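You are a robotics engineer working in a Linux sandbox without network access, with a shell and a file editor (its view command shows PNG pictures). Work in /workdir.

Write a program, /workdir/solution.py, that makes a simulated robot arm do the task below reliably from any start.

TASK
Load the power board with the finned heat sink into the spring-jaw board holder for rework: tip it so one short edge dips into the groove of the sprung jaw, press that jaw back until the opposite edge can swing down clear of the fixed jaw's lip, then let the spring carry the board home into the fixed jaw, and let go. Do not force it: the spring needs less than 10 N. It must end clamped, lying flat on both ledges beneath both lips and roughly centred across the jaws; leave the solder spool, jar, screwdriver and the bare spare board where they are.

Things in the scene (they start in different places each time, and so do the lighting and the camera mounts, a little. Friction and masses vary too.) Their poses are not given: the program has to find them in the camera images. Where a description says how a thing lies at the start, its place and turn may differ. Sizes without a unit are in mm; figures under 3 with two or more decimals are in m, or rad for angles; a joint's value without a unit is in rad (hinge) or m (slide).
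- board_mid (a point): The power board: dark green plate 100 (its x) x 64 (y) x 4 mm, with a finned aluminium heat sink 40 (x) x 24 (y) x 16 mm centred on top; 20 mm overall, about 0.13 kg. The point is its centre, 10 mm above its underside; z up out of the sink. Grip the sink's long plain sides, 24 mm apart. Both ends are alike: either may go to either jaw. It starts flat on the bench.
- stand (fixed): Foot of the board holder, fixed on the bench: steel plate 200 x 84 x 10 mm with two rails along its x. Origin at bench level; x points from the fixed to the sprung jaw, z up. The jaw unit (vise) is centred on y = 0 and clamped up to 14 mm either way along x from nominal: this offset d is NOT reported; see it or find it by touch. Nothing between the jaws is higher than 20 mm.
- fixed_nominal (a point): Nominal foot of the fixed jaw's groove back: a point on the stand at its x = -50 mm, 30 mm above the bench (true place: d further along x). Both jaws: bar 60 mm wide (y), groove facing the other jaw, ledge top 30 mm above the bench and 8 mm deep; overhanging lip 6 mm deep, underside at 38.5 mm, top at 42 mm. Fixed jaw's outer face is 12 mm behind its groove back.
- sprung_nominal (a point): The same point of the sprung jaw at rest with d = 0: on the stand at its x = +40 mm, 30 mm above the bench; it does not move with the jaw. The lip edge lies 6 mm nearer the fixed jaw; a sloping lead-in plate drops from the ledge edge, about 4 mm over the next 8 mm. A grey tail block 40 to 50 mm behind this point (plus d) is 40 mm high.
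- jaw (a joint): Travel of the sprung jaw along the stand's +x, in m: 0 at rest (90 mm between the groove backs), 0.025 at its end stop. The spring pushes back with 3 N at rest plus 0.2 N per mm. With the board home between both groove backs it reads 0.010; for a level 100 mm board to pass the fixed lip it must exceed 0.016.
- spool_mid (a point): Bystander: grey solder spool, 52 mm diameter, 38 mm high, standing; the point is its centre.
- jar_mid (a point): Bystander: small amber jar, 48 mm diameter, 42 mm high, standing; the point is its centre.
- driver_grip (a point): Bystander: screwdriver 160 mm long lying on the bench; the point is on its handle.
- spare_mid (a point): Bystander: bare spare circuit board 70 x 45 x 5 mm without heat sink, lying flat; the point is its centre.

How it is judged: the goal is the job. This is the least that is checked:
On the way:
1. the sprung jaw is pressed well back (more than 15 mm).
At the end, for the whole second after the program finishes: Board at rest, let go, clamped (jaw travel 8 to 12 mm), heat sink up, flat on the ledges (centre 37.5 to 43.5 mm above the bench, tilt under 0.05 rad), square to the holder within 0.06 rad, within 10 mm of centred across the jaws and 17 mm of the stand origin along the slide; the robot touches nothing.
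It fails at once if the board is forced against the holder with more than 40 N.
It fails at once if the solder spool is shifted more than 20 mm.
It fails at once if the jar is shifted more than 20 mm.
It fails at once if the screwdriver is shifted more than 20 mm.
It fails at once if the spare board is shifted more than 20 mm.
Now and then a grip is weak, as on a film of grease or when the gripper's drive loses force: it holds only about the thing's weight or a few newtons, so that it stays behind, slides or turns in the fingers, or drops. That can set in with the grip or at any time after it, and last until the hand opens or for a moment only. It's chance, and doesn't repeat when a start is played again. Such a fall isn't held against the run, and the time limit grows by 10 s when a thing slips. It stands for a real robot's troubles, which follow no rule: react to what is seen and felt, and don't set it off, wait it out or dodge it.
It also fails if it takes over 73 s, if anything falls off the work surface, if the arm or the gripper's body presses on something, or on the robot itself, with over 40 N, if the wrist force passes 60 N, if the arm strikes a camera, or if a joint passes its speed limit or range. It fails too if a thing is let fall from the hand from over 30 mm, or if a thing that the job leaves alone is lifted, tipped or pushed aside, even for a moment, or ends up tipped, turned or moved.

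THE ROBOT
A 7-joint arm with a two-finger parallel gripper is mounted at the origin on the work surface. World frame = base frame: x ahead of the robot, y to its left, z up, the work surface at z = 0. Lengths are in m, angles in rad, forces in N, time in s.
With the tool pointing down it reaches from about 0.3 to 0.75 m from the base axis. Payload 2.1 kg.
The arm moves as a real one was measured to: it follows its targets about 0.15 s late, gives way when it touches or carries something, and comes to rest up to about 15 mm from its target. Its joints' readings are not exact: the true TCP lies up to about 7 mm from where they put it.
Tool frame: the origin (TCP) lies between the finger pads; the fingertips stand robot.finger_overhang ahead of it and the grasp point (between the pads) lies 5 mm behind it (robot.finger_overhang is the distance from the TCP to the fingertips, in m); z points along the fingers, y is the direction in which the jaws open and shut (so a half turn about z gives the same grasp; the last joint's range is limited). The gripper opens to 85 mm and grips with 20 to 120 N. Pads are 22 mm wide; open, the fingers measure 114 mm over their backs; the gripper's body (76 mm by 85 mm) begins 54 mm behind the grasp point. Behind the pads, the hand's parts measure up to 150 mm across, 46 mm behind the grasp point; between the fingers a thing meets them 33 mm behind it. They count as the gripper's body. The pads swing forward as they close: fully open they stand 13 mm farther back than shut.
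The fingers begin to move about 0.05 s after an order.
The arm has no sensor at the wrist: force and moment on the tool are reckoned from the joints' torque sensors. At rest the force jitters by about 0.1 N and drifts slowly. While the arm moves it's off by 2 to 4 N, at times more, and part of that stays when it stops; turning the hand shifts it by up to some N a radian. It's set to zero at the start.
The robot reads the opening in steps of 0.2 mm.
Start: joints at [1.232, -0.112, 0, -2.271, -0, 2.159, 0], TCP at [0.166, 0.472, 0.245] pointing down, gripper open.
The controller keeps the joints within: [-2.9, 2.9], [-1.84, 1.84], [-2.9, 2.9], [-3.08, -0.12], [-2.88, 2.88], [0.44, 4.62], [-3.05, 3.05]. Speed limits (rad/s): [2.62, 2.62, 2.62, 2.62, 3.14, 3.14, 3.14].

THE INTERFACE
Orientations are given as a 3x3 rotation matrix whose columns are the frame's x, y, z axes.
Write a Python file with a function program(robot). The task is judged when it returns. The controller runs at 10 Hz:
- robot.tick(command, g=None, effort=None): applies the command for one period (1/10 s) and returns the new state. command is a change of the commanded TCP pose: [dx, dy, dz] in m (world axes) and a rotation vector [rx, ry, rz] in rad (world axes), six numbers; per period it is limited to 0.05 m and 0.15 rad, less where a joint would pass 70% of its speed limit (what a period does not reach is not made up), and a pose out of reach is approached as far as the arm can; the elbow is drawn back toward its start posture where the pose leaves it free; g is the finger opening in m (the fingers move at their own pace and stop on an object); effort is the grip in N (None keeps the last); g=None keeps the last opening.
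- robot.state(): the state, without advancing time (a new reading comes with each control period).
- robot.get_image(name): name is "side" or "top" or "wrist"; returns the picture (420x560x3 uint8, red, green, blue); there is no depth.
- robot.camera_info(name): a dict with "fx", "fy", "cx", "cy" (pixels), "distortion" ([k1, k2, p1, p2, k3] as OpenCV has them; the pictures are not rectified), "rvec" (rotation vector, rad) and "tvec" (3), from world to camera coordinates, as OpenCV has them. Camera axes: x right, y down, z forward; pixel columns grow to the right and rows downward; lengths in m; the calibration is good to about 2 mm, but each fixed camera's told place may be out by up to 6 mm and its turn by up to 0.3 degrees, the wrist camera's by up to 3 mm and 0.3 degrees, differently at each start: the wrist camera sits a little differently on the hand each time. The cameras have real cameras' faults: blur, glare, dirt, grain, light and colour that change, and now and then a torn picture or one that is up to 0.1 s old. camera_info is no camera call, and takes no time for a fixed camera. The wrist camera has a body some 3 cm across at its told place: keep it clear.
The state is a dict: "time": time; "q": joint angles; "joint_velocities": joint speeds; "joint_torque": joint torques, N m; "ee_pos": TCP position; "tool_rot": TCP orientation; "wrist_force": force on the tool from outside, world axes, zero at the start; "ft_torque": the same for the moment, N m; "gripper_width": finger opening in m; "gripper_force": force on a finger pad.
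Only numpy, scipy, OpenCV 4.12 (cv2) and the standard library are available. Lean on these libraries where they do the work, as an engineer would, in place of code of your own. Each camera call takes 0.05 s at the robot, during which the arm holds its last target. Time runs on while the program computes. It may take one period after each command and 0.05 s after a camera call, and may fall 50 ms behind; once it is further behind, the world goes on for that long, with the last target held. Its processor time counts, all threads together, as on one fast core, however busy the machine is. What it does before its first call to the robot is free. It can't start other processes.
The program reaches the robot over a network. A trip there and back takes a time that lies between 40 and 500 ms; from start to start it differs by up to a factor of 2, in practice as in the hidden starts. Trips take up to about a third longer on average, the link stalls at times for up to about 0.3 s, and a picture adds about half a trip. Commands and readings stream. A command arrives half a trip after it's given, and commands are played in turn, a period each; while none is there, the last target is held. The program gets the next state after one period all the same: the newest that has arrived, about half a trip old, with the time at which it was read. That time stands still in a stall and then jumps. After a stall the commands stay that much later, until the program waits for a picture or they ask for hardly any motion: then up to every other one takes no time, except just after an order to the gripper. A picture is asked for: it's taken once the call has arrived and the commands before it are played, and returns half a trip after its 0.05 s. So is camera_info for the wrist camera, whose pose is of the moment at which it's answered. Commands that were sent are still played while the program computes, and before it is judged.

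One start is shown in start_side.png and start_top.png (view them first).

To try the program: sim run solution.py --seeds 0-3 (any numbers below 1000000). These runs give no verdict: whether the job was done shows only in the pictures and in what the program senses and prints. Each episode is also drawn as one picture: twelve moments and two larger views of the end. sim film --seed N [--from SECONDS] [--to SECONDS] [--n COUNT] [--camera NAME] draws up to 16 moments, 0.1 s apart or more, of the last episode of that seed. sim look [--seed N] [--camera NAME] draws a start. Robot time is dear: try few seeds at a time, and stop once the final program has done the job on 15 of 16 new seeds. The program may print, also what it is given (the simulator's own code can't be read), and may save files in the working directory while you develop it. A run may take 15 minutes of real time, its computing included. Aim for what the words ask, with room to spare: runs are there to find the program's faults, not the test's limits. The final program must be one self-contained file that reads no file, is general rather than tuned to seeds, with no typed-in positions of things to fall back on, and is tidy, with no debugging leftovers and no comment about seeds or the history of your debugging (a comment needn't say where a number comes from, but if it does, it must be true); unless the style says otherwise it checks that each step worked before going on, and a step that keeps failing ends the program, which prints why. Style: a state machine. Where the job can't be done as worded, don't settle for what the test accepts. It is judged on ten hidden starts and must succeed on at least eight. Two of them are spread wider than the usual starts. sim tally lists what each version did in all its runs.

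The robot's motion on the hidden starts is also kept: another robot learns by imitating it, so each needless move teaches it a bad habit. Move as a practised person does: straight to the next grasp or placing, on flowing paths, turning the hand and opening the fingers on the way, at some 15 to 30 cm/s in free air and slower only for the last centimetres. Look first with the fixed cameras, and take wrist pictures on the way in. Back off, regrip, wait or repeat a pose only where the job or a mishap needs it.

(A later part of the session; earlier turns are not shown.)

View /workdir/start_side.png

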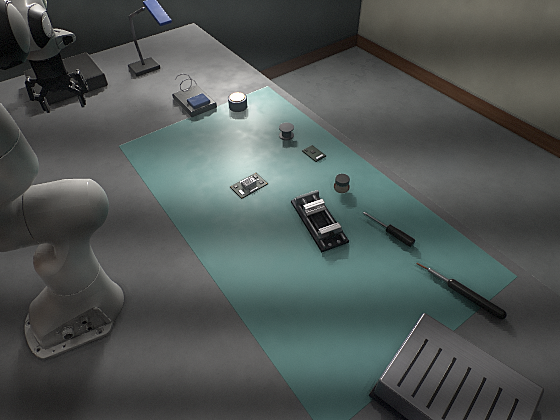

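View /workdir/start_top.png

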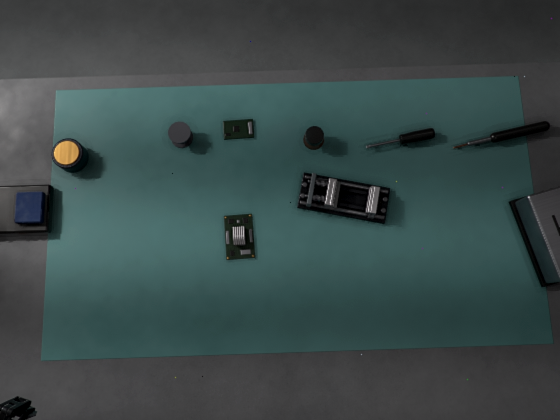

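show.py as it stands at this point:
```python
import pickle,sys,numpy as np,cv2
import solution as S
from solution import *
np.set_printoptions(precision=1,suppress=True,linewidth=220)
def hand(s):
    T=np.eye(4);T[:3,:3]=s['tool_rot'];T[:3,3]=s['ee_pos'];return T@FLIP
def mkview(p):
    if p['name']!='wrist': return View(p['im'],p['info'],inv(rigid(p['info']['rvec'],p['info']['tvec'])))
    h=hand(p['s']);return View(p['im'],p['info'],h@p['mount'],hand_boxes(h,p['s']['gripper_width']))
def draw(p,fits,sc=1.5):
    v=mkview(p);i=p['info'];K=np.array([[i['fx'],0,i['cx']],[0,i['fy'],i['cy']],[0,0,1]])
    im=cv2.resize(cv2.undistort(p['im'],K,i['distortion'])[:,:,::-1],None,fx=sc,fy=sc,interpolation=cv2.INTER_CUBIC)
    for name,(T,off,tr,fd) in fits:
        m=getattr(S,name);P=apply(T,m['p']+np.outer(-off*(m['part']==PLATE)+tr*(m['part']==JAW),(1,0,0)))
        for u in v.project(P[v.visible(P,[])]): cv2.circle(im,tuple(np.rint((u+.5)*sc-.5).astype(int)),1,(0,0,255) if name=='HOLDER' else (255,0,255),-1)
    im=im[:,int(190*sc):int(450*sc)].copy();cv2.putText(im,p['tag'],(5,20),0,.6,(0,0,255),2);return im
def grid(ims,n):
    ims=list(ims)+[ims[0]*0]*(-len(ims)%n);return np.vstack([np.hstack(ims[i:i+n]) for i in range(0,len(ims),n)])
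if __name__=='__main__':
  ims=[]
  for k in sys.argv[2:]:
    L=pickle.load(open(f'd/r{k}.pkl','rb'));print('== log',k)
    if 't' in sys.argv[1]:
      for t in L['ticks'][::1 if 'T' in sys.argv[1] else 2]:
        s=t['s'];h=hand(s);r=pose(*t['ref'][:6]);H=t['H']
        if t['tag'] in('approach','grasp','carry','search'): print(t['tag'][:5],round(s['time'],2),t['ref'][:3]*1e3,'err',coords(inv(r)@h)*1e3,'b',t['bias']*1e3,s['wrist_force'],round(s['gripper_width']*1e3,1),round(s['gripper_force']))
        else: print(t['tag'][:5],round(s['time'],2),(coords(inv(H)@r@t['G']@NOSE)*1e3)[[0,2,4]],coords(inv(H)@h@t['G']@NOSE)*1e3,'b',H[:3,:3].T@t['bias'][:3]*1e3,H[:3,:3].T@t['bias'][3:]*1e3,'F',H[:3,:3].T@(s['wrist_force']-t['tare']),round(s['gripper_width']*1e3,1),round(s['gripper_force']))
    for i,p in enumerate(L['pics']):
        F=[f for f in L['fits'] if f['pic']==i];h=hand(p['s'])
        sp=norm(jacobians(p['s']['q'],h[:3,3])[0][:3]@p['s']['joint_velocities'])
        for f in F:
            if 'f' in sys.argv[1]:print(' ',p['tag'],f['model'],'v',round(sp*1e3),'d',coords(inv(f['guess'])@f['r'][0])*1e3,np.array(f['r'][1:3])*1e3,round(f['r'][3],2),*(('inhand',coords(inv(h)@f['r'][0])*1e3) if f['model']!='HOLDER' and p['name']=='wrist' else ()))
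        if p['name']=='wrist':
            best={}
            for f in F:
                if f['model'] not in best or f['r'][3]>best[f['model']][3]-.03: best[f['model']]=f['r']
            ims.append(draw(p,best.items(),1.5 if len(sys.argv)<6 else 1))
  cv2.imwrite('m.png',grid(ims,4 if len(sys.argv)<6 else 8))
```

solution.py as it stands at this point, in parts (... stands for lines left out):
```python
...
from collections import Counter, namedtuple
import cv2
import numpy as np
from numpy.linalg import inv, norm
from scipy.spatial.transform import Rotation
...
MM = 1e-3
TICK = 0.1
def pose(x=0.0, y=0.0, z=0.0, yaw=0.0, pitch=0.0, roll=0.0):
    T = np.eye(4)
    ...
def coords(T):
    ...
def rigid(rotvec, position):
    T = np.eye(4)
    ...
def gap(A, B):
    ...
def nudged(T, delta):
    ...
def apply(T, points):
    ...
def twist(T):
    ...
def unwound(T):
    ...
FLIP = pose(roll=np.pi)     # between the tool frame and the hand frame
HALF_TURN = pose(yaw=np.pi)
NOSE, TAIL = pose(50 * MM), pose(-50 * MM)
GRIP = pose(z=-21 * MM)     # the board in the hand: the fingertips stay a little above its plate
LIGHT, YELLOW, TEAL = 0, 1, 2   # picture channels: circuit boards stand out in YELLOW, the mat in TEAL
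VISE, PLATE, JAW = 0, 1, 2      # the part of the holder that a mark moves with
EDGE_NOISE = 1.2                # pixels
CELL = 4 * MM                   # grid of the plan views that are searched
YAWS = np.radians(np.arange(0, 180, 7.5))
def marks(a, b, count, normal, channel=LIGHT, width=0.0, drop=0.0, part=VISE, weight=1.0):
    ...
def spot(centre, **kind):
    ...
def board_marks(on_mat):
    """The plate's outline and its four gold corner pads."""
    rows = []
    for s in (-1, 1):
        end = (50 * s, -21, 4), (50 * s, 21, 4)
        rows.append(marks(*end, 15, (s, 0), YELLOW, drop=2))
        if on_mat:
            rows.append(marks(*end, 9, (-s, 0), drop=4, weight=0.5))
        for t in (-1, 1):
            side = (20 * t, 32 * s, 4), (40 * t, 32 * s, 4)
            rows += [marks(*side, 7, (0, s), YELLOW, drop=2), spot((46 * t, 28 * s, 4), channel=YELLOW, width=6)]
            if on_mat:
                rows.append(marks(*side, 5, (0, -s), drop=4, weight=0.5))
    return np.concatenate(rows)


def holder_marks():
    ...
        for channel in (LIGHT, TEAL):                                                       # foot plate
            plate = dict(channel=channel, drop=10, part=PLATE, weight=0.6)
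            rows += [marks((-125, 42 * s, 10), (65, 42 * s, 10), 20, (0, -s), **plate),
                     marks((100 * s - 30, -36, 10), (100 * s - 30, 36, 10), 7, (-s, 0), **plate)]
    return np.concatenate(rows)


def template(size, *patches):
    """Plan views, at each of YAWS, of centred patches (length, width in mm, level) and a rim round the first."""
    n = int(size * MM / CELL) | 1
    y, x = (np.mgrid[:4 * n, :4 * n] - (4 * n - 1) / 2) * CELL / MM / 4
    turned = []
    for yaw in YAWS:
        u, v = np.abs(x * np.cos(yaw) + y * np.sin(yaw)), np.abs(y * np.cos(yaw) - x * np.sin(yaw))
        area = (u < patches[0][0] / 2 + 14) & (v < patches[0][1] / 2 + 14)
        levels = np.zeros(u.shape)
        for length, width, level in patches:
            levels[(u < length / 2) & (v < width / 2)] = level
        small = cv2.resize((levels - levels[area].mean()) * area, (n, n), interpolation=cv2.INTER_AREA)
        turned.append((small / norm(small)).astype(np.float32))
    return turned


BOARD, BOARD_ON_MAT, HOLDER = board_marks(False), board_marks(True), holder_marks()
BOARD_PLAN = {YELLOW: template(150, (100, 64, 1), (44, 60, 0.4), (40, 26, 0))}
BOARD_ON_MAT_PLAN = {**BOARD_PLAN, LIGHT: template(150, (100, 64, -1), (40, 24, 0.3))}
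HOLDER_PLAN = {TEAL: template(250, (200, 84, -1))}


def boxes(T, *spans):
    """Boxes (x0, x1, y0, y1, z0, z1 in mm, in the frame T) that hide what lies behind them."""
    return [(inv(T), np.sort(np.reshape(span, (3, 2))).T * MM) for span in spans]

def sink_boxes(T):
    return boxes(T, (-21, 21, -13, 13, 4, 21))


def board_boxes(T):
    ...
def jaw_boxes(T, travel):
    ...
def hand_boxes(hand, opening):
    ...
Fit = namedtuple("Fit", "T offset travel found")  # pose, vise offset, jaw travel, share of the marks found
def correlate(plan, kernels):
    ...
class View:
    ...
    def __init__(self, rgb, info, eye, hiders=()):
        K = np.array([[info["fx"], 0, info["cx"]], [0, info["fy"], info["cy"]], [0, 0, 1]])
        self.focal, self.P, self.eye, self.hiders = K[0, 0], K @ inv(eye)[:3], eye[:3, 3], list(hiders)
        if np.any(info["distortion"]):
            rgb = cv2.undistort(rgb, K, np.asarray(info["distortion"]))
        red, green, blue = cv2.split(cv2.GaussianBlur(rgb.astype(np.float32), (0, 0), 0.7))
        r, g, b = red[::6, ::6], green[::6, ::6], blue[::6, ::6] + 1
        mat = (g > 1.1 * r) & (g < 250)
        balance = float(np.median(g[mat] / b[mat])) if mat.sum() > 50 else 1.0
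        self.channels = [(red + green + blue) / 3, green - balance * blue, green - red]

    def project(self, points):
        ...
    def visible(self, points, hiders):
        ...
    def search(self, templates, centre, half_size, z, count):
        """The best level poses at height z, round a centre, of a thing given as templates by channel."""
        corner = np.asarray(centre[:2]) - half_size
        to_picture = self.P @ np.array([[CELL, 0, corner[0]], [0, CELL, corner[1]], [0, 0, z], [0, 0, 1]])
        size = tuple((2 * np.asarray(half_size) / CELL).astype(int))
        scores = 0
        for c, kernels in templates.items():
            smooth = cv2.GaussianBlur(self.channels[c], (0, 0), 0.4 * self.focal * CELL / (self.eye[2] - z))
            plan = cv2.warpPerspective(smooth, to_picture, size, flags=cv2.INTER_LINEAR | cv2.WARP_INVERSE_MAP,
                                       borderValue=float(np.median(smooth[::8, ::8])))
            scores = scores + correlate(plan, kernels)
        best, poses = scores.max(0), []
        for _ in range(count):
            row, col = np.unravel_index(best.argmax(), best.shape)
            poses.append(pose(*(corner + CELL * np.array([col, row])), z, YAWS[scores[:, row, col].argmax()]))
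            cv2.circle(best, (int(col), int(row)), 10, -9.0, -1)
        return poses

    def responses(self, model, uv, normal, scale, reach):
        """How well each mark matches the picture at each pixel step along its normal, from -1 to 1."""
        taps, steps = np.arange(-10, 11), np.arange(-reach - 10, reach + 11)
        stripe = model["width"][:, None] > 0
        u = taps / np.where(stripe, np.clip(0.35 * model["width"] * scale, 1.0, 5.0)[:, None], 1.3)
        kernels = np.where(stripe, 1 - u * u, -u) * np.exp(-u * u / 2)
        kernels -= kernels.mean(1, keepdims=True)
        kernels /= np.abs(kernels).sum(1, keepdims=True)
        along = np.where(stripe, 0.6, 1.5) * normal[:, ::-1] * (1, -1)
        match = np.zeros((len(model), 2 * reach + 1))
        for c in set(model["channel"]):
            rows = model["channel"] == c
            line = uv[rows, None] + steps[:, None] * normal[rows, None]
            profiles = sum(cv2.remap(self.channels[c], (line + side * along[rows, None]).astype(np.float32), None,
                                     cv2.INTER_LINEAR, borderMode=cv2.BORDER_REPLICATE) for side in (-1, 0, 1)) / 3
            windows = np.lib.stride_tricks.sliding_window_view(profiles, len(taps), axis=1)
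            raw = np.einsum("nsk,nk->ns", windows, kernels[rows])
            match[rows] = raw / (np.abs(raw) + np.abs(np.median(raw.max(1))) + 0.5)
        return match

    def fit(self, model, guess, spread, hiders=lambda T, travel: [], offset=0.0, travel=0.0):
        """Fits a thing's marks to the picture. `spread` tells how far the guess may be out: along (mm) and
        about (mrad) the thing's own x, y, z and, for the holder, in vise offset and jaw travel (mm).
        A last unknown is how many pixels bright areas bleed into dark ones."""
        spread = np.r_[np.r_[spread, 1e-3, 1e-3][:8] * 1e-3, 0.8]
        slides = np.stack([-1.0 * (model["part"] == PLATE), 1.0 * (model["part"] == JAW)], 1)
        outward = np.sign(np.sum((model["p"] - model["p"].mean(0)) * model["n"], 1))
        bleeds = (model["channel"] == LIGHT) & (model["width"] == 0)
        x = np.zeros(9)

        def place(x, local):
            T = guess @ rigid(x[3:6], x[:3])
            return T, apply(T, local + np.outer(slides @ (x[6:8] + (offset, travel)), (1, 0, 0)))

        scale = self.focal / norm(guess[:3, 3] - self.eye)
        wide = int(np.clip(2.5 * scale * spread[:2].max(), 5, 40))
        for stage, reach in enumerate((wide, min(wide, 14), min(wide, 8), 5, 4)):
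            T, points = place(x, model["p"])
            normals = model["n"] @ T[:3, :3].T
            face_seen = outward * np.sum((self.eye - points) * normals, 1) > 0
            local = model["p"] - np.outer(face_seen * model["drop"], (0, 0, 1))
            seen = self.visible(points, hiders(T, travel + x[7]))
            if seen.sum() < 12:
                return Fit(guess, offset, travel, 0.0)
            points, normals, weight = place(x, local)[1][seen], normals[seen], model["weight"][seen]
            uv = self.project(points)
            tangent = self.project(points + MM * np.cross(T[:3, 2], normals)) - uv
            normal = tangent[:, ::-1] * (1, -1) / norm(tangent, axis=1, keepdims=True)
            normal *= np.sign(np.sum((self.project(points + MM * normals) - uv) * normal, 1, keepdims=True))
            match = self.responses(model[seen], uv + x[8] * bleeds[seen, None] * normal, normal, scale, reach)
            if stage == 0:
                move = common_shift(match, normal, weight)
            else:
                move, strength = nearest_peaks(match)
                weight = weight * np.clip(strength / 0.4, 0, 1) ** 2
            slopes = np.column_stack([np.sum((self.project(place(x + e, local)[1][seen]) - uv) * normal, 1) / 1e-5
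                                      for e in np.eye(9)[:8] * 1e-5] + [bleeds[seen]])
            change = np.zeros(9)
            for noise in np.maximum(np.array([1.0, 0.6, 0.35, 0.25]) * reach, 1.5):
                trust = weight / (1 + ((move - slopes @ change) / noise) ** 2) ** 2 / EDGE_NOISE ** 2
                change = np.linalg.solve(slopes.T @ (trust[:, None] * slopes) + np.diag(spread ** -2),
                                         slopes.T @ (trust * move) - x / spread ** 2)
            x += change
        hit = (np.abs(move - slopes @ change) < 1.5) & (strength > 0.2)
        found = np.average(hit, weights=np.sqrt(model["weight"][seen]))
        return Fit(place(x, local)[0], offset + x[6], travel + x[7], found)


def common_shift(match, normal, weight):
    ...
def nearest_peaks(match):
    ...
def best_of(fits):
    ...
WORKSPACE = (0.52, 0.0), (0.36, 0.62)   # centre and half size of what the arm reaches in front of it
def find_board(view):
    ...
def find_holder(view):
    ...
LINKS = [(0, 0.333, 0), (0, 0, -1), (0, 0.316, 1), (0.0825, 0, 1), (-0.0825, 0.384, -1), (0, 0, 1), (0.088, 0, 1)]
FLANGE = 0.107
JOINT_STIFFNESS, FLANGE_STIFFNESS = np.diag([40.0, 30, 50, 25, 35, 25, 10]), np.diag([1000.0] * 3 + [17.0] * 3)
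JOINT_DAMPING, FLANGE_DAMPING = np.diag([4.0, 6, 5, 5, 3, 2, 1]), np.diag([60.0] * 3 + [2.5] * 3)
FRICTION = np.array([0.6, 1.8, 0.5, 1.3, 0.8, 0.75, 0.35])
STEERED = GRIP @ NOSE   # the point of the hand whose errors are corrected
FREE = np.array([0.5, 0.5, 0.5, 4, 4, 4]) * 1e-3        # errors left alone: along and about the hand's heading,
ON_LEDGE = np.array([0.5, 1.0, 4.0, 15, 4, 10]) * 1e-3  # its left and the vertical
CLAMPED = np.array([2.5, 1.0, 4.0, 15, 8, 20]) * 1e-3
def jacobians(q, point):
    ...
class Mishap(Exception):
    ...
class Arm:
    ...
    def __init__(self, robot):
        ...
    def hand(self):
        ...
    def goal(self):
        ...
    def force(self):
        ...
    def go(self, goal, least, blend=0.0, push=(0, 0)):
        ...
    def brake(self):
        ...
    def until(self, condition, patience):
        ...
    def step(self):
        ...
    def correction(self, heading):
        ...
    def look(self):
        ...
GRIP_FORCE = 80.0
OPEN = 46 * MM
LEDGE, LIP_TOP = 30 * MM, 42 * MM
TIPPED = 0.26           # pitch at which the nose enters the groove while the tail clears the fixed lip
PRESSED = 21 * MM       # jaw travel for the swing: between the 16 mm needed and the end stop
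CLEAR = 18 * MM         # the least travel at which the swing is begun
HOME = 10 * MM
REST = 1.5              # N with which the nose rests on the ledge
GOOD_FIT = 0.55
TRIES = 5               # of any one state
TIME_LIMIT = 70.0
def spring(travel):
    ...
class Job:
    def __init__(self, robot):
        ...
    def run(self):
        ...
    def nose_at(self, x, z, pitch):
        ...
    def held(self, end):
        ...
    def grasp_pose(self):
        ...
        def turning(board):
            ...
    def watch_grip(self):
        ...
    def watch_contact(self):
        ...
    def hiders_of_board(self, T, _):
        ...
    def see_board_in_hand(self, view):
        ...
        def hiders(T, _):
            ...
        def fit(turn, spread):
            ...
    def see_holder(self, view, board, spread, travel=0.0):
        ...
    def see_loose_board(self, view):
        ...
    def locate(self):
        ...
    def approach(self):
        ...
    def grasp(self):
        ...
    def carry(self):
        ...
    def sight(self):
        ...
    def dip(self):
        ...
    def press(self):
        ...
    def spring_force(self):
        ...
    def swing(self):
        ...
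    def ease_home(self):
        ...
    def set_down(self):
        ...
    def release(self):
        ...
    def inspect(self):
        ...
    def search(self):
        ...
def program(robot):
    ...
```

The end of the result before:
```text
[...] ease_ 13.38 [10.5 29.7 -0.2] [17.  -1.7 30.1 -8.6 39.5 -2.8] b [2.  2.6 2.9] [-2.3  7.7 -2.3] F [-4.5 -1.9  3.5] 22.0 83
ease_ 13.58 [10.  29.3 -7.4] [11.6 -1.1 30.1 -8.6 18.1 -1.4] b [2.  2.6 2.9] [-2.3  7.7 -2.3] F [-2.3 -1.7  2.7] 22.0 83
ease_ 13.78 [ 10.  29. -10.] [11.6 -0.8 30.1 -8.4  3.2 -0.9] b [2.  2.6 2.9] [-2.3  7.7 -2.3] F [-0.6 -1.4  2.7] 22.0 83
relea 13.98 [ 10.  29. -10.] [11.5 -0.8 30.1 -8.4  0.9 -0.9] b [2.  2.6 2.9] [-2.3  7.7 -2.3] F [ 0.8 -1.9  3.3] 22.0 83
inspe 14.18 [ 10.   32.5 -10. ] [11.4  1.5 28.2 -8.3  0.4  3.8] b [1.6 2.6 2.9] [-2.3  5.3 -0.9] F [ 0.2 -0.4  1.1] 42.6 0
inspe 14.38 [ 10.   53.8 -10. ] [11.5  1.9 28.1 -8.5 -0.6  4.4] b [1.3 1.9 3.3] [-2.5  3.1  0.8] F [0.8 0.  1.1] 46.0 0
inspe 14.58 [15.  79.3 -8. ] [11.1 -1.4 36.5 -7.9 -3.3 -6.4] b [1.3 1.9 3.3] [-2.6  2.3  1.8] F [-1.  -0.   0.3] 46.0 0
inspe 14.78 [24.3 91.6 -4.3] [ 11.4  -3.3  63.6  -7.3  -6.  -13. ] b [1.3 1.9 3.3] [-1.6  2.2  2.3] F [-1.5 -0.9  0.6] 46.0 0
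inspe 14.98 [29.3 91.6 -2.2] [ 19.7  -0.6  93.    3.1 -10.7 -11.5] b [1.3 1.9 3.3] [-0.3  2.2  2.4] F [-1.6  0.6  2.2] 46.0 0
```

```bash
cd /workdir; python3 - <<'E'
s=open('solution.py').read()
def rep(a,b):
    global s
    assert s.count(a)==1,(s.count(a),a)
    s=s.replace(a,b)
rep('''    """The plate's outline and its four gold corner pads."""''','''    """The plate's outline, its four gold corner pads, the heat sink and the two grey strips beside it."""''')
rep('''        rows.append(marks(*end, 15, (s, 0), YELLOW, drop=2))
''','''        rows += [marks(*end, 15, (s, 0), YELLOW, drop=2),
                 marks((-16, 12 * s, 20), (16, 12 * s, 20), 9, (0, s), weight=0.3),
                 marks((20 * s, -10, 20), (20 * s, 10, 20), 5, (s, 0), weight=0.3),
                 marks((-12, 24 * s, 6), (12, 24 * s, 6), 6, (0, -s), weight=0.3)]
''')
rep("(-21, 21, -13, 13, 4, 21)","(-21, 21, -13, 13, 4, 19)")
rep('''def template(size, *patches):
    """Plan views, at each of YAWS, of centred patches (length, width in mm, level) and a rim round the first."""''','''def template(size, rim, *patches):
    """Plan views, at each of YAWS, of centred patches (length, width, level) and a rim round the first (mm)."""''')
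rep("/ 2 + 14) & (v < patches[0][1] / 2 + 14)","/ 2 + rim) & (v < patches[0][1] / 2 + rim)")
rep('''{YELLOW: template(150, (100, 64, 1), (44, 60, 0.4), (40, 26, 0))}''','''{YELLOW: template(150, 14, (100, 64, 1), (44, 60, 0.4), (40, 26, 0)),
              LIGHT: template(110, 0, (90, 60, 0), (30, 60, 0.7), (30, 48, 0), (42, 26, 1))}''')
rep("template(150, (100, 64, -1)","template(150, 14, (100, 64, -1)");rep("template(250, (200","template(250, 14, (200")
rep("borderValue=float(np.median(smooth[::8, ::8])))","borderMode=cv2.BORDER_REPLICATE)")
rep('''green - red]
''','''green - red]
        self.grain = [0.3 + 0.5 * np.median(np.abs(c[::5, 3::5] - c[::5, :-3:5])) for c in self.channels]
''')
rep("match[rows] = raw / (np.abs(raw) + np.abs(np.median(raw.max(1))) + 0.5)","match[rows] = raw / (np.abs(raw) + max(np.median(raw.max(1)), 6 * self.grain[c]))")
rep('''        hit = (np.abs(move - slopes @ change) < 1.5) & (strength > 0.2)
        found = np.average(hit, weights=np.sqrt(model["weight"][seen]))
''','''        at_fit = np.clip(np.rint(slopes @ change).astype(int) + reach, 0, 2 * reach)
        hit = (np.abs(move - slopes @ change) < 2.0) & (match[np.arange(len(match)), at_fit] > 0.2)
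        found = hit.sum() / (len(hit) + 8)  # a few marks prove little
        self.dbg=(model[seen],move - slopes @ change,hit,x[8])
''')
open('solution.py','w').write(s)
E
cat > t3.py <<'E'
from show import *
from collections import defaultdict
acc=defaultdict(list)
for k in sys.argv[1:]:
    L=pickle.load(open(f'd/r{k}.pkl','rb'))
    for i,p in enumerate(L['pics'][:5]):
        v=mkview(p);done=set();line=f"{k} {p['tag']} grain {np.round(v.grain,1)}"
        for f in L['fits']:
            if f['pic']!=i or f['model'] in done: continue
            done.add(f['model']);T,off,tr,fd=f['r'];m=getattr(S,f['model'])
            if f['model']=='HOLDER':
                B=[g for g in L['fits'] if g['pic']==i and g['model']=='BOARD']
                hb=board_boxes(B[0]['r'][0]) if B else []
                r=v.fit(m,T,(3,3,3,3,3,20,3,3),lambda T,t:hb+jaw_boxes(T,t),off,tr)
            else: r=v.fit(m,T,(3,3,4,6,20,20),lambda T,t:sink_boxes(T)+(jaw_boxes(p['H'],.021 if p['tag']=='press' else .01) if p['H'] is not None else []))
            line+=f" | {f['model']} {fd:.2f}->{r.found:.2f} dz {1e3*(r.T-T)[2,3]:.1f} bloom {v.dbg[3]:.1f}"
            if p['name']=='wrist':
              for mm,ms,h in zip(*v.dbg[:3]):
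                ax=int(abs(mm['n'][1])>.5);acc[(f['model'],p['tag'],'xy'[ax],round(mm['p'][ax]*1e3),round(mm['p'][2]*1e3),int(mm['n'][ax]),int(mm['channel']),round(mm['width']*1e3))].append((ms,h))
        print(line)
for k in sorted(acc):
    a=np.array(acc[k]);print(k,len(a),'miss %.1f sd %.1f hit %.2f'%(np.median(a[:,0]),a[:,0].std(),a[:,1].mean()))
E
python3 t3.py 0 1 2 3 4
cat > t4.py <<'E'
from show import *
import time
ims=[]
for k in sys.argv[1:]:
  L=pickle.load(open(f'd/r{k}.pkl','rb'))
  for i,p in enumerate(L['pics']):
    if p['tag'] not in('inspect','search','approach') or i<2: continue
    v=mkview(p);h=hand(p['s']);t=time.process_time()
    F=[v.fit(BOARD,T@pose(z=-.004),(6,6,10,200,200,100),lambda T,_:sink_boxes(T)+jaw_boxes(p['H'],0.005)) for z in(.004,.022,.04) for T in v.search(BOARD_PLAN,(h@pose(-.02))[:3,3],(.14,.14),z,2)]
    b=best_of(F);print(k,i,p['tag'],np.round([f.found*100 for f in F]),coords(inv(p['H'])@b.T)*1e3,round(time.process_time()-t,2))
    ims.append(draw(p,[('BOARD',b)],1))
cv2.imwrite('m.png',grid(ims,7))
E
python3 t4.py 1 2 3 4
```

View /workdir/m.png

```text
0 locate grain [0.6 0.4 0.4] | BOARD_ON_MAT 0.99->0.94 dz 0.1 bloom -0.0 | HOLDER 0.96->0.93 dz 0.9 bloom -0.3
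0 approach grain [0.6 0.5 0.6] | BOARD_ON_MAT 0.85->0.71 dz 0.2 bloom 0.7
0 sight grain [0.6 0.4 0.7] | BOARD 0.91->0.70 dz 0.1 bloom 0.1 | HOLDER 0.80->0.76 dz 0.1 bloom -0.3
0 press grain [0.7 0.4 0.7] | BOARD 0.71->0.63 dz -0.0 bloom 0.2 | HOLDER 0.76->0.77 dz -0.1 bloom -0.3
0 inspect grain [0.8 0.5 0.7] | HOLDER 0.80->0.84 dz -0.2 bloom 0.5 | BOARD 1.00->0.83 dz 0.6 bloom 1.2
1 locate grain [0.6 0.6 0.6] | BOARD_ON_MAT 1.00->0.95 dz -0.8 bloom 0.0 | HOLDER 0.89->0.86 dz 1.4 bloom -0.2
1 approach grain [0.5 0.4 0.4] | BOARD_ON_MAT 0.84->0.71 dz -1.0 bloom -0.4
1 sight grain [0.5 0.4 0.4] | BOARD 0.77->0.74 dz 0.5 bloom -0.0 | HOLDER 0.90->0.84 dz 0.1 bloom 0.1
1 press grain [0.5 0.4 0.4] | BOARD 0.82->0.70 dz 0.7 bloom 0.2 | HOLDER 0.78->0.76 dz 0.1 bloom -0.5
1 inspect grain [0.5 0.4 0.5] | HOLDER 0.89->0.88 dz 0.0 bloom 0.2 | BOARD 0.94->0.89 dz 1.2 bloom 1.1
2 locate grain [0.6 0.4 0.4] | BOARD_ON_MAT 1.00->0.95 dz -1.0 bloom 0.0 | HOLDER 0.91->0.88 dz 0.2 bloom -0.5
2 approach grain [0.6 0.5 0.5] | BOARD_ON_MAT 0.79->0.65 dz 0.2 bloom -0.1
2 sight grain [0.6 0.5 0.5] | BOARD 0.93->0.73 dz -0.1 bloom -0.0 | HOLDER 0.77->0.82 dz 0.0 bloom 0.6
2 press grain [0.7 0.5 0.5] | BOARD 0.95->0.77 dz -0.1 bloom 0.2 | HOLDER 0.68->0.68 dz 0.3 bloom 0.7
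2 inspect grain [0.6 0.5 0.5] | HOLDER 0.78->0.80 dz -0.1 bloom 0.6 | BOARD 1.00->0.69 dz -0.4 bloom 0.4
3 locate grain [0.6 0.4 0.4] | BOARD_ON_MAT 1.00->0.95 dz -1.4 bloom 0.0 | HOLDER 0.95->0.92 dz -0.4 bloom -0.3
3 approach grain [0.6 0.4 0.5] | BOARD_ON_MAT 0.85->0.76 dz -0.1 bloom -0.6
3 sight grain [0.7 0.5 0.5] | BOARD 0.91->0.78 dz 0.2 bloom 0.4 | HOLDER 0.80->0.78 dz 1.1 bloom -0.2
3 press grain [0.7 0.5 0.5] | BOARD 0.90->0.74 dz 0.1 bloom 0.3 | HOLDER 0.79->0.76 dz 1.0 bloom 0.1
3 inspect grain [0.7 0.5 0.5] | HOLDER 0.88->0.88 dz -0.1 bloom 0.3 | BOARD 1.00->0.85 dz 0.8 bloom 1.0
4 locate grain [0.9 1.2 1.1] | BOARD_ON_MAT 1.00->0.95 dz -0.4 bloom 0.1 | HOLDER 0.98->0.94 dz 0.6 bloom -0.1
4 approach grain [0.6 0.4 0.5] | BOARD_ON_MAT 0.88->0.76 dz -0.1 bloom -0.3
4 sight grain [0.5 0.4 0.4] | BOARD 0.91->0.82 dz 0.3 bloom 0.2 | HOLDER 0.81->0.75 dz 0.1 bloom -0.0
4 press grain [0.5 0.4 0.4] | BOARD 0.97->0.82 dz -0.2 bloom 0.4 | HOLDER 0.84->0.83 dz -0.0 bloom -0.3
4 press grain [0.5 0.4 0.5] | BOARD 0.89->0.78 dz -0.3 bloom 0.8 | HOLDER 0.81->0.75 dz 0.1 bloom -0.1
('BOARD', 'inspect', 'x', -46, 4, 1, 1, 6) 2 miss -3.9 sd 0.0 hit 0.00
('BOARD', 'inspect', 'x', -20, 20, -1, 0, 0) 20 miss -0.3 sd 0.6 hit 1.00
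('BOARD', 'inspect', 'x', 20, 20, 1, 0, 0) 20 miss 0.8 sd 0.4 hit 1.00
('BOARD', 'inspect', 'x', 46, 4, 1, 1, 6) 12 miss -0.9 sd 0.6 hit 1.00
('BOARD', 'inspect', 'y', -32, 4, -1, 1, 0) 56 miss 0.1 sd 0.3 hit 1.00
('BOARD', 'inspect', 'y', -28, 4, 1, 1, 6) 6 miss -0.4 sd 0.8 hit 1.00
('BOARD', 'inspect', 'y', -24, 6, 1, 0, 0) 24 miss 1.6 sd 1.0 hit 0.54
('BOARD', 'inspect', 'y', -12, 20, -1, 0, 0) 36 miss -0.1 sd 1.4 hit 0.75
('BOARD', 'inspect', 'y', 12, 20, 1, 0, 0) 36 miss 0.5 sd 0.4 hit 1.00
('BOARD', 'inspect', 'y', 24, 6, -1, 0, 0) 24 miss 1.3 sd 0.7 hit 0.75
('BOARD', 'inspect', 'y', 28, 4, 1, 1, 6) 8 miss 0.7 sd 0.3 hit 0.75
('BOARD', 'inspect', 'y', 32, 4, 1, 1, 0) 56 miss -0.0 sd 0.3 hit 1.00
('BOARD', 'press', 'x', -50, 4, -1, 1, 0) 90 miss -0.1 sd 0.9 hit 0.92
('BOARD', 'press', 'x', -46, 4, 1, 1, 6) 24 miss -0.3 sd 1.0 hit 0.92
('BOARD', 'press', 'x', -20, 20, -1, 0, 0) 30 miss 0.6 sd 1.7 hit 0.70
('BOARD', 'press', 'x', 20, 20, 1, 0, 0) 15 miss 3.9 sd 1.8 hit 0.27
('BOARD', 'press', 'x', 50, 4, 1, 1, 0) 11 miss 0.4 sd 0.9 hit 0.82
('BOARD', 'press', 'y', -32, 4, -1, 1, 0) 57 miss -0.0 sd 0.7 hit 0.98
('BOARD', 'press', 'y', -28, 4, 1, 1, 6) 12 miss -0.3 sd 0.8 hit 0.83
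('BOARD', 'press', 'y', -24, 6, 1, 0, 0) 7 miss 1.9 sd 0.8 hit 0.57
('BOARD', 'press', 'y', -12, 20, -1, 0, 0) 14 miss 0.3 sd 0.7 hit 1.00
('BOARD', 'press', 'y', 12, 20, 1, 0, 0) 12 miss 1.9 sd 0.8 hit 0.58
('BOARD', 'press', 'y', 24, 6, -1, 0, 0) 7 miss 2.2 sd 0.8 hit 0.29
('BOARD', 'press', 'y', 28, 4, 1, 1, 6) 12 miss 0.8 sd 2.0 hit 0.83
('BOARD', 'press', 'y', 32, 4, 1, 1, 0) 42 miss -0.1 sd 0.5 hit 0.98
('BOARD', 'sight', 'x', -50, 4, -1, 1, 0) 75 miss 0.0 sd 0.8 hit 0.95
('BOARD', 'sight', 'x', -46, 4, 1, 1, 6) 20 miss -0.4 sd 1.4 hit 0.90
('BOARD', 'sight', 'x', -20, 20, -1, 0, 0) 25 miss -0.7 sd 1.8 hit 0.76
('BOARD', 'sight', 'x', 20, 20, 1, 0, 0) 14 miss 2.0 sd 2.2 hit 0.43
('BOARD', 'sight', 'x', 50, 4, 1, 1, 0) 29 miss 0.0 sd 0.6 hit 0.97
('BOARD', 'sight', 'y', -32, 4, -1, 1, 0) 47 miss -0.1 sd 0.5 hit 1.00
('BOARD', 'sight', 'y', -28, 4, 1, 1, 6) 10 miss -0.3 sd 0.4 hit 1.00
('BOARD', 'sight', 'y', -24, 6, 1, 0, 0) 6 miss 2.1 sd 0.4 hit 0.17
('BOARD', 'sight', 'y', -12, 20, -1, 0, 0) 12 miss 0.1 sd 0.3 hit 1.00
('BOARD', 'sight', 'y', 12, 20, 1, 0, 0) 11 miss 1.8 sd 0.8 hit 0.64
('BOARD', 'sight', 'y', 24, 6, -1, 0, 0) 6 miss 2.2 sd 0.7 hit 0.17
('BOARD', 'sight', 'y', 28, 4, 1, 1, 6) 10 miss 2.0 sd 2.3 hit 0.20
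('BOARD', 'sight', 'y', 32, 4, 1, 1, 0) 35 miss -0.3 sd 0.6 hit 1.00
('BOARD_ON_MAT', 'approach', 'x', -50, 4, -1, 1, 0) 75 miss -0.2 sd 0.4 hit 1.00
('BOARD_ON_MAT', 'approach', 'x', -50, 4, 1, 0, 0) 45 miss -2.9 sd 0.7 hit 0.13
('BOARD_ON_MAT', 'approach', 'x', -46, 4, 1, 1, 6) 20 miss -0.5 sd 0.3 hit 1.00
('BOARD_ON_MAT', 'approach', 'x', -20, 20, -1, 0, 0) 25 miss 0.5 sd 0.5 hit 1.00
('BOARD_ON_MAT', 'approach', 'x', 20, 20, 1, 0, 0) 25 miss 1.5 sd 1.1 hit 0.72
('BOARD_ON_MAT', 'approach', 'x', 46, 4, 1, 1, 6) 10 miss 1.0 sd 0.4 hit 1.00
('BOARD_ON_MAT', 'approach', 'x', 50, 4, -1, 0, 0) 43 miss -0.4 sd 0.2 hit 1.00
('BOARD_ON_MAT', 'approach', 'x', 50, 4, 1, 1, 0) 72 miss -0.2 sd 0.6 hit 1.00
('BOARD_ON_MAT', 'approach', 'y', -32, 4, -1, 1, 0) 40 miss -0.4 sd 0.7 hit 0.97
('BOARD_ON_MAT', 'approach', 'y', -32, 4, 1, 0, 0) 28 miss -0.7 sd 1.2 hit 0.68
('BOARD_ON_MAT', 'approach', 'y', -28, 4, 1, 1, 6) 10 miss -0.5 sd 0.8 hit 1.00
('BOARD_ON_MAT', 'approach', 'y', -24, 6, 1, 0, 0) 30 miss 3.1 sd 1.1 hit 0.33
('BOARD_ON_MAT', 'approach', 'y', -12, 20, -1, 0, 0) 45 miss 1.3 sd 1.2 hit 0.62
('BOARD_ON_MAT', 'approach', 'y', 12, 20, 1, 0, 0) 45 miss 3.0 sd 1.1 hit 0.29
('BOARD_ON_MAT', 'approach', 'y', 24, 6, -1, 0, 0) 30 miss 3.0 sd 1.1 hit 0.40
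('BOARD_ON_MAT', 'approach', 'y', 28, 4, 1, 1, 6) 20 miss 0.6 sd 0.7 hit 0.90
('BOARD_ON_MAT', 'approach', 'y', 32, 4, -1, 0, 0) 50 miss -0.6 sd 1.5 hit 0.60
('BOARD_ON_MAT', 'approach', 'y', 32, 4, 1, 1, 0) 70 miss -0.2 sd 0.5 hit 1.00
('HOLDER', 'inspect', 'x', -130, 10, 1, 0, 0) 28 miss -1.5 sd 1.1 hit 0.75
('HOLDER', 'inspect', 'x', -130, 10, 1, 2, 0) 28 miss 0.4 sd 0.7 hit 1.00
('HOLDER', 'inspect', 'x', -122, 13, 1, 0, 11) 16 miss -2.0 sd 2.7 hit 0.25
('HOLDER', 'inspect', 'x', -102, 42, -1, 0, 0) 64 miss 0.1 sd 0.3 hit 1.00
('HOLDER', 'inspect', 'x', 12, 42, 1, 0, 0) 49 miss -0.0 sd 0.3 hit 1.00
('HOLDER', 'inspect', 'x', 45, 40, 1, 0, 10) 52 miss 0.3 sd 1.0 hit 0.92
('HOLDER', 'inspect', 'x', 70, 10, -1, 0, 0) 10 miss -0.4 sd 2.1 hit 0.60
('HOLDER', 'inspect', 'x', 70, 10, -1, 2, 0) 10 miss -0.1 sd 0.7 hit 1.00
('HOLDER', 'inspect', 'y', -42, 10, 1, 0, 0) 62 miss -0.0 sd 1.0 hit 0.94
('HOLDER', 'inspect', 'y', -42, 10, 1, 2, 0) 62 miss 0.5 sd 0.5 hit 1.00
('HOLDER', 'inspect', 'y', -30, 16, 1, 0, 7) 7 miss -1.7 sd 1.0 hit 0.86
('HOLDER', 'inspect', 'y', -30, 42, -1, 0, 0) 24 miss 0.1 sd 1.3 hit 0.79
('HOLDER', 'inspect', 'y', -14, 13, 1, 0, 11) 8 miss 0.6 sd 1.7 hit 0.75
('HOLDER', 'inspect', 'y', 14, 13, 1, 0, 11) 8 miss -1.0 sd 1.3 hit 0.50
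('HOLDER', 'inspect', 'y', 30, 16, 1, 0, 7) 7 miss 0.1 sd 0.9 hit 0.86
('HOLDER', 'inspect', 'y', 30, 42, 1, 0, 0) 32 miss 0.8 sd 1.2 hit 0.84
('HOLDER', 'inspect', 'y', 42, 10, -1, 0, 0) 63 miss -0.1 sd 1.3 hit 0.81
('HOLDER', 'inspect', 'y', 42, 10, -1, 2, 0) 63 miss 0.6 sd 0.3 hit 1.00
('HOLDER', 'press', 'x', -130, 10, 1, 0, 0) 42 miss -1.1 sd 1.1 hit 0.71
('HOLDER', 'press', 'x', -130, 10, 1, 2, 0) 42 miss 0.1 sd 0.9 hit 0.98
('HOLDER', 'press', 'x', -122, 13, 1, 0, 11) 24 miss 2.4 sd 3.1 hit 0.17
('HOLDER', 'press', 'x', -102, 42, -1, 0, 0) 96 miss -0.0 sd 0.4 hit 1.00
('HOLDER', 'press', 'x', -82, 30, 1, 0, 0) 32 miss -1.6 sd 1.6 hit 0.66
('HOLDER', 'press', 'x', 12, 42, 1, 0, 0) 17 miss 0.0 sd 0.3 hit 1.00
('HOLDER', 'press', 'y', -42, 10, 1, 0, 0) 67 miss -0.0 sd 1.1 hit 0.90
('HOLDER', 'press', 'y', -42, 10, 1, 2, 0) 67 miss 0.1 sd 0.5 hit 0.99
('HOLDER', 'press', 'y', -30, 16, 1, 0, 7) 13 miss -1.0 sd 1.8 hit 0.54
('HOLDER', 'press', 'y', -30, 42, -1, 0, 0) 24 miss 0.3 sd 0.7 hit 0.96
('HOLDER', 'press', 'y', -14, 13, 1, 0, 11) 12 miss -2.0 sd 0.6 hit 0.50
('HOLDER', 'press', 'y', 14, 13, 1, 0, 11) 12 miss -0.4 sd 2.1 hit 0.67
('HOLDER', 'press', 'y', 30, 16, 1, 0, 7) 13 miss 1.4 sd 1.4 hit 0.77
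('HOLDER', 'press', 'y', 30, 42, 1, 0, 0) 24 miss 0.5 sd 1.4 hit 0.79
('HOLDER', 'press', 'y', 42, 10, -1, 0, 0) 31 miss -0.2 sd 2.3 hit 0.55
('HOLDER', 'press', 'y', 42, 10, -1, 2, 0) 31 miss 0.1 sd 1.3 hit 0.87
('HOLDER', 'sight', 'x', -130, 10, 1, 0, 0) 35 miss -1.1 sd 1.2 hit 0.77
('HOLDER', 'sight', 'x', -130, 10, 1, 2, 0) 35 miss 0.3 sd 0.9 hit 0.97
('HOLDER', 'sight', 'x', -122, 13, 1, 0, 11) 16 miss -0.2 sd 1.9 hit 0.62
('HOLDER', 'sight', 'x', -102, 42, -1, 0, 0) 80 miss 0.0 sd 0.3 hit 1.00
('HOLDER', 'sight', 'x', -82, 30, 1, 0, 0) 40 miss -1.9 sd 3.1 hit 0.15
('HOLDER', 'sight', 'x', 45, 40, 1, 0, 10) 10 miss 0.9 sd 1.5 hit 0.70
('HOLDER', 'sight', 'x', 70, 10, -1, 0, 0) 9 miss -0.1 sd 1.7 hit 0.44
('HOLDER', 'sight', 'x', 70, 10, -1, 2, 0) 9 miss -0.1 sd 0.8 hit 1.00
('HOLDER', 'sight', 'y', -42, 10, 1, 0, 0) 79 miss -0.1 sd 1.1 hit 0.92
('HOLDER', 'sight', 'y', -42, 10, 1, 2, 0) 79 miss 0.2 sd 0.5 hit 0.99
('HOLDER', 'sight', 'y', -30, 16, 1, 0, 7) 16 miss -0.7 sd 1.0 hit 0.94
('HOLDER', 'sight', 'y', -30, 42, -1, 0, 0) 24 miss 0.2 sd 0.8 hit 0.96
('HOLDER', 'sight', 'y', -14, 13, 1, 0, 11) 8 miss 0.6 sd 1.2 hit 1.00
('HOLDER', 'sight', 'y', 14, 13, 1, 0, 11) 8 miss -2.0 sd 0.9 hit 0.50
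('HOLDER', 'sight', 'y', 30, 16, 1, 0, 7) 16 miss 1.2 sd 0.9 hit 0.88
('HOLDER', 'sight', 'y', 30, 42, 1, 0, 0) 20 miss 1.2 sd 1.2 hit 0.75
('HOLDER', 'sight', 'y', 42, 10, -1, 0, 0) 28 miss -0.3 sd 1.1 hit 0.82
('HOLDER', 'sight', 'y', 42, 10, -1, 2, 0) 28 miss 0.5 sd 0.4 hit 1.00
1 4 inspect [56. 24. 89. 20. 89. 24.] [-41.2  -1.4  34.9  -3.5   4.6  -1.5] 0.23
2 4 inspect [82. 42. 80. 35. 58. 50.] [-39.5   4.1  27.9 -25.9 -37.2  53.7] 0.2
3 4 inspect [60. 33. 68. 17. 89. 20.] [-41.6  -1.3  33.6  -6.2  27.8 -17.9] 0.19
4 6 inspect [29. 33. 35. 36. 36.  0.] [   6.9    6.8   48.  1578.8  -84.5   -4.1] 0.18
4 7 search [77. 41. 81. 40. 81. 42.] [ -30.1    3.3   24.3   -5.2 -150.9   -0.5] 0.2
4 8 approach [22. 21.  0. 23.  0. 24.] [  59.8   28.    29.8 1585.3   65.  -302.7] 0.16
4 10 inspect [37. 32. 37.  0. 16.  0.] [ -35.    25.7  -22.3 1239.5 -101.4 -128. ] 0.16
4 11 approach [ 8.  3. 12.  0. 18. 11.] [ 226.3  105.9   35.6 1713.3  -54.5  -68.8] 0.19
4 12 search [ 7. 20. 13. 10.  8.  8.] [  261.1   121.4     0.9 -1098.4    16.9    66.6] 0.23
4 13 approach [24. 16. 24. 16. 14. 14.] [ 203.7 -125.9   -6.2  271.1    1.8  185. ] 0.26
4 14 search [17. 27. 24. 17. 25. 33.] [  287.7  -152.9    15.9 -1259.   -162.8  -215. ] 0.21
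4 15 search [35. 30. 25. 29. 30. 29.] [ 264.6 -134.3   -8.1 1745.9 -161.9  474.3] 0.25
4 16 search [36. 30. 34. 31. 34. 34.] [ 265.  -132.4   -8.3 1845.6   32.   450.3] 0.19
4 17 approach [24. 23. 18. 18.  0. 15.] [ 207.7 -223.8   -2.2 -913.9  -37.2   92.3] 0.12
```

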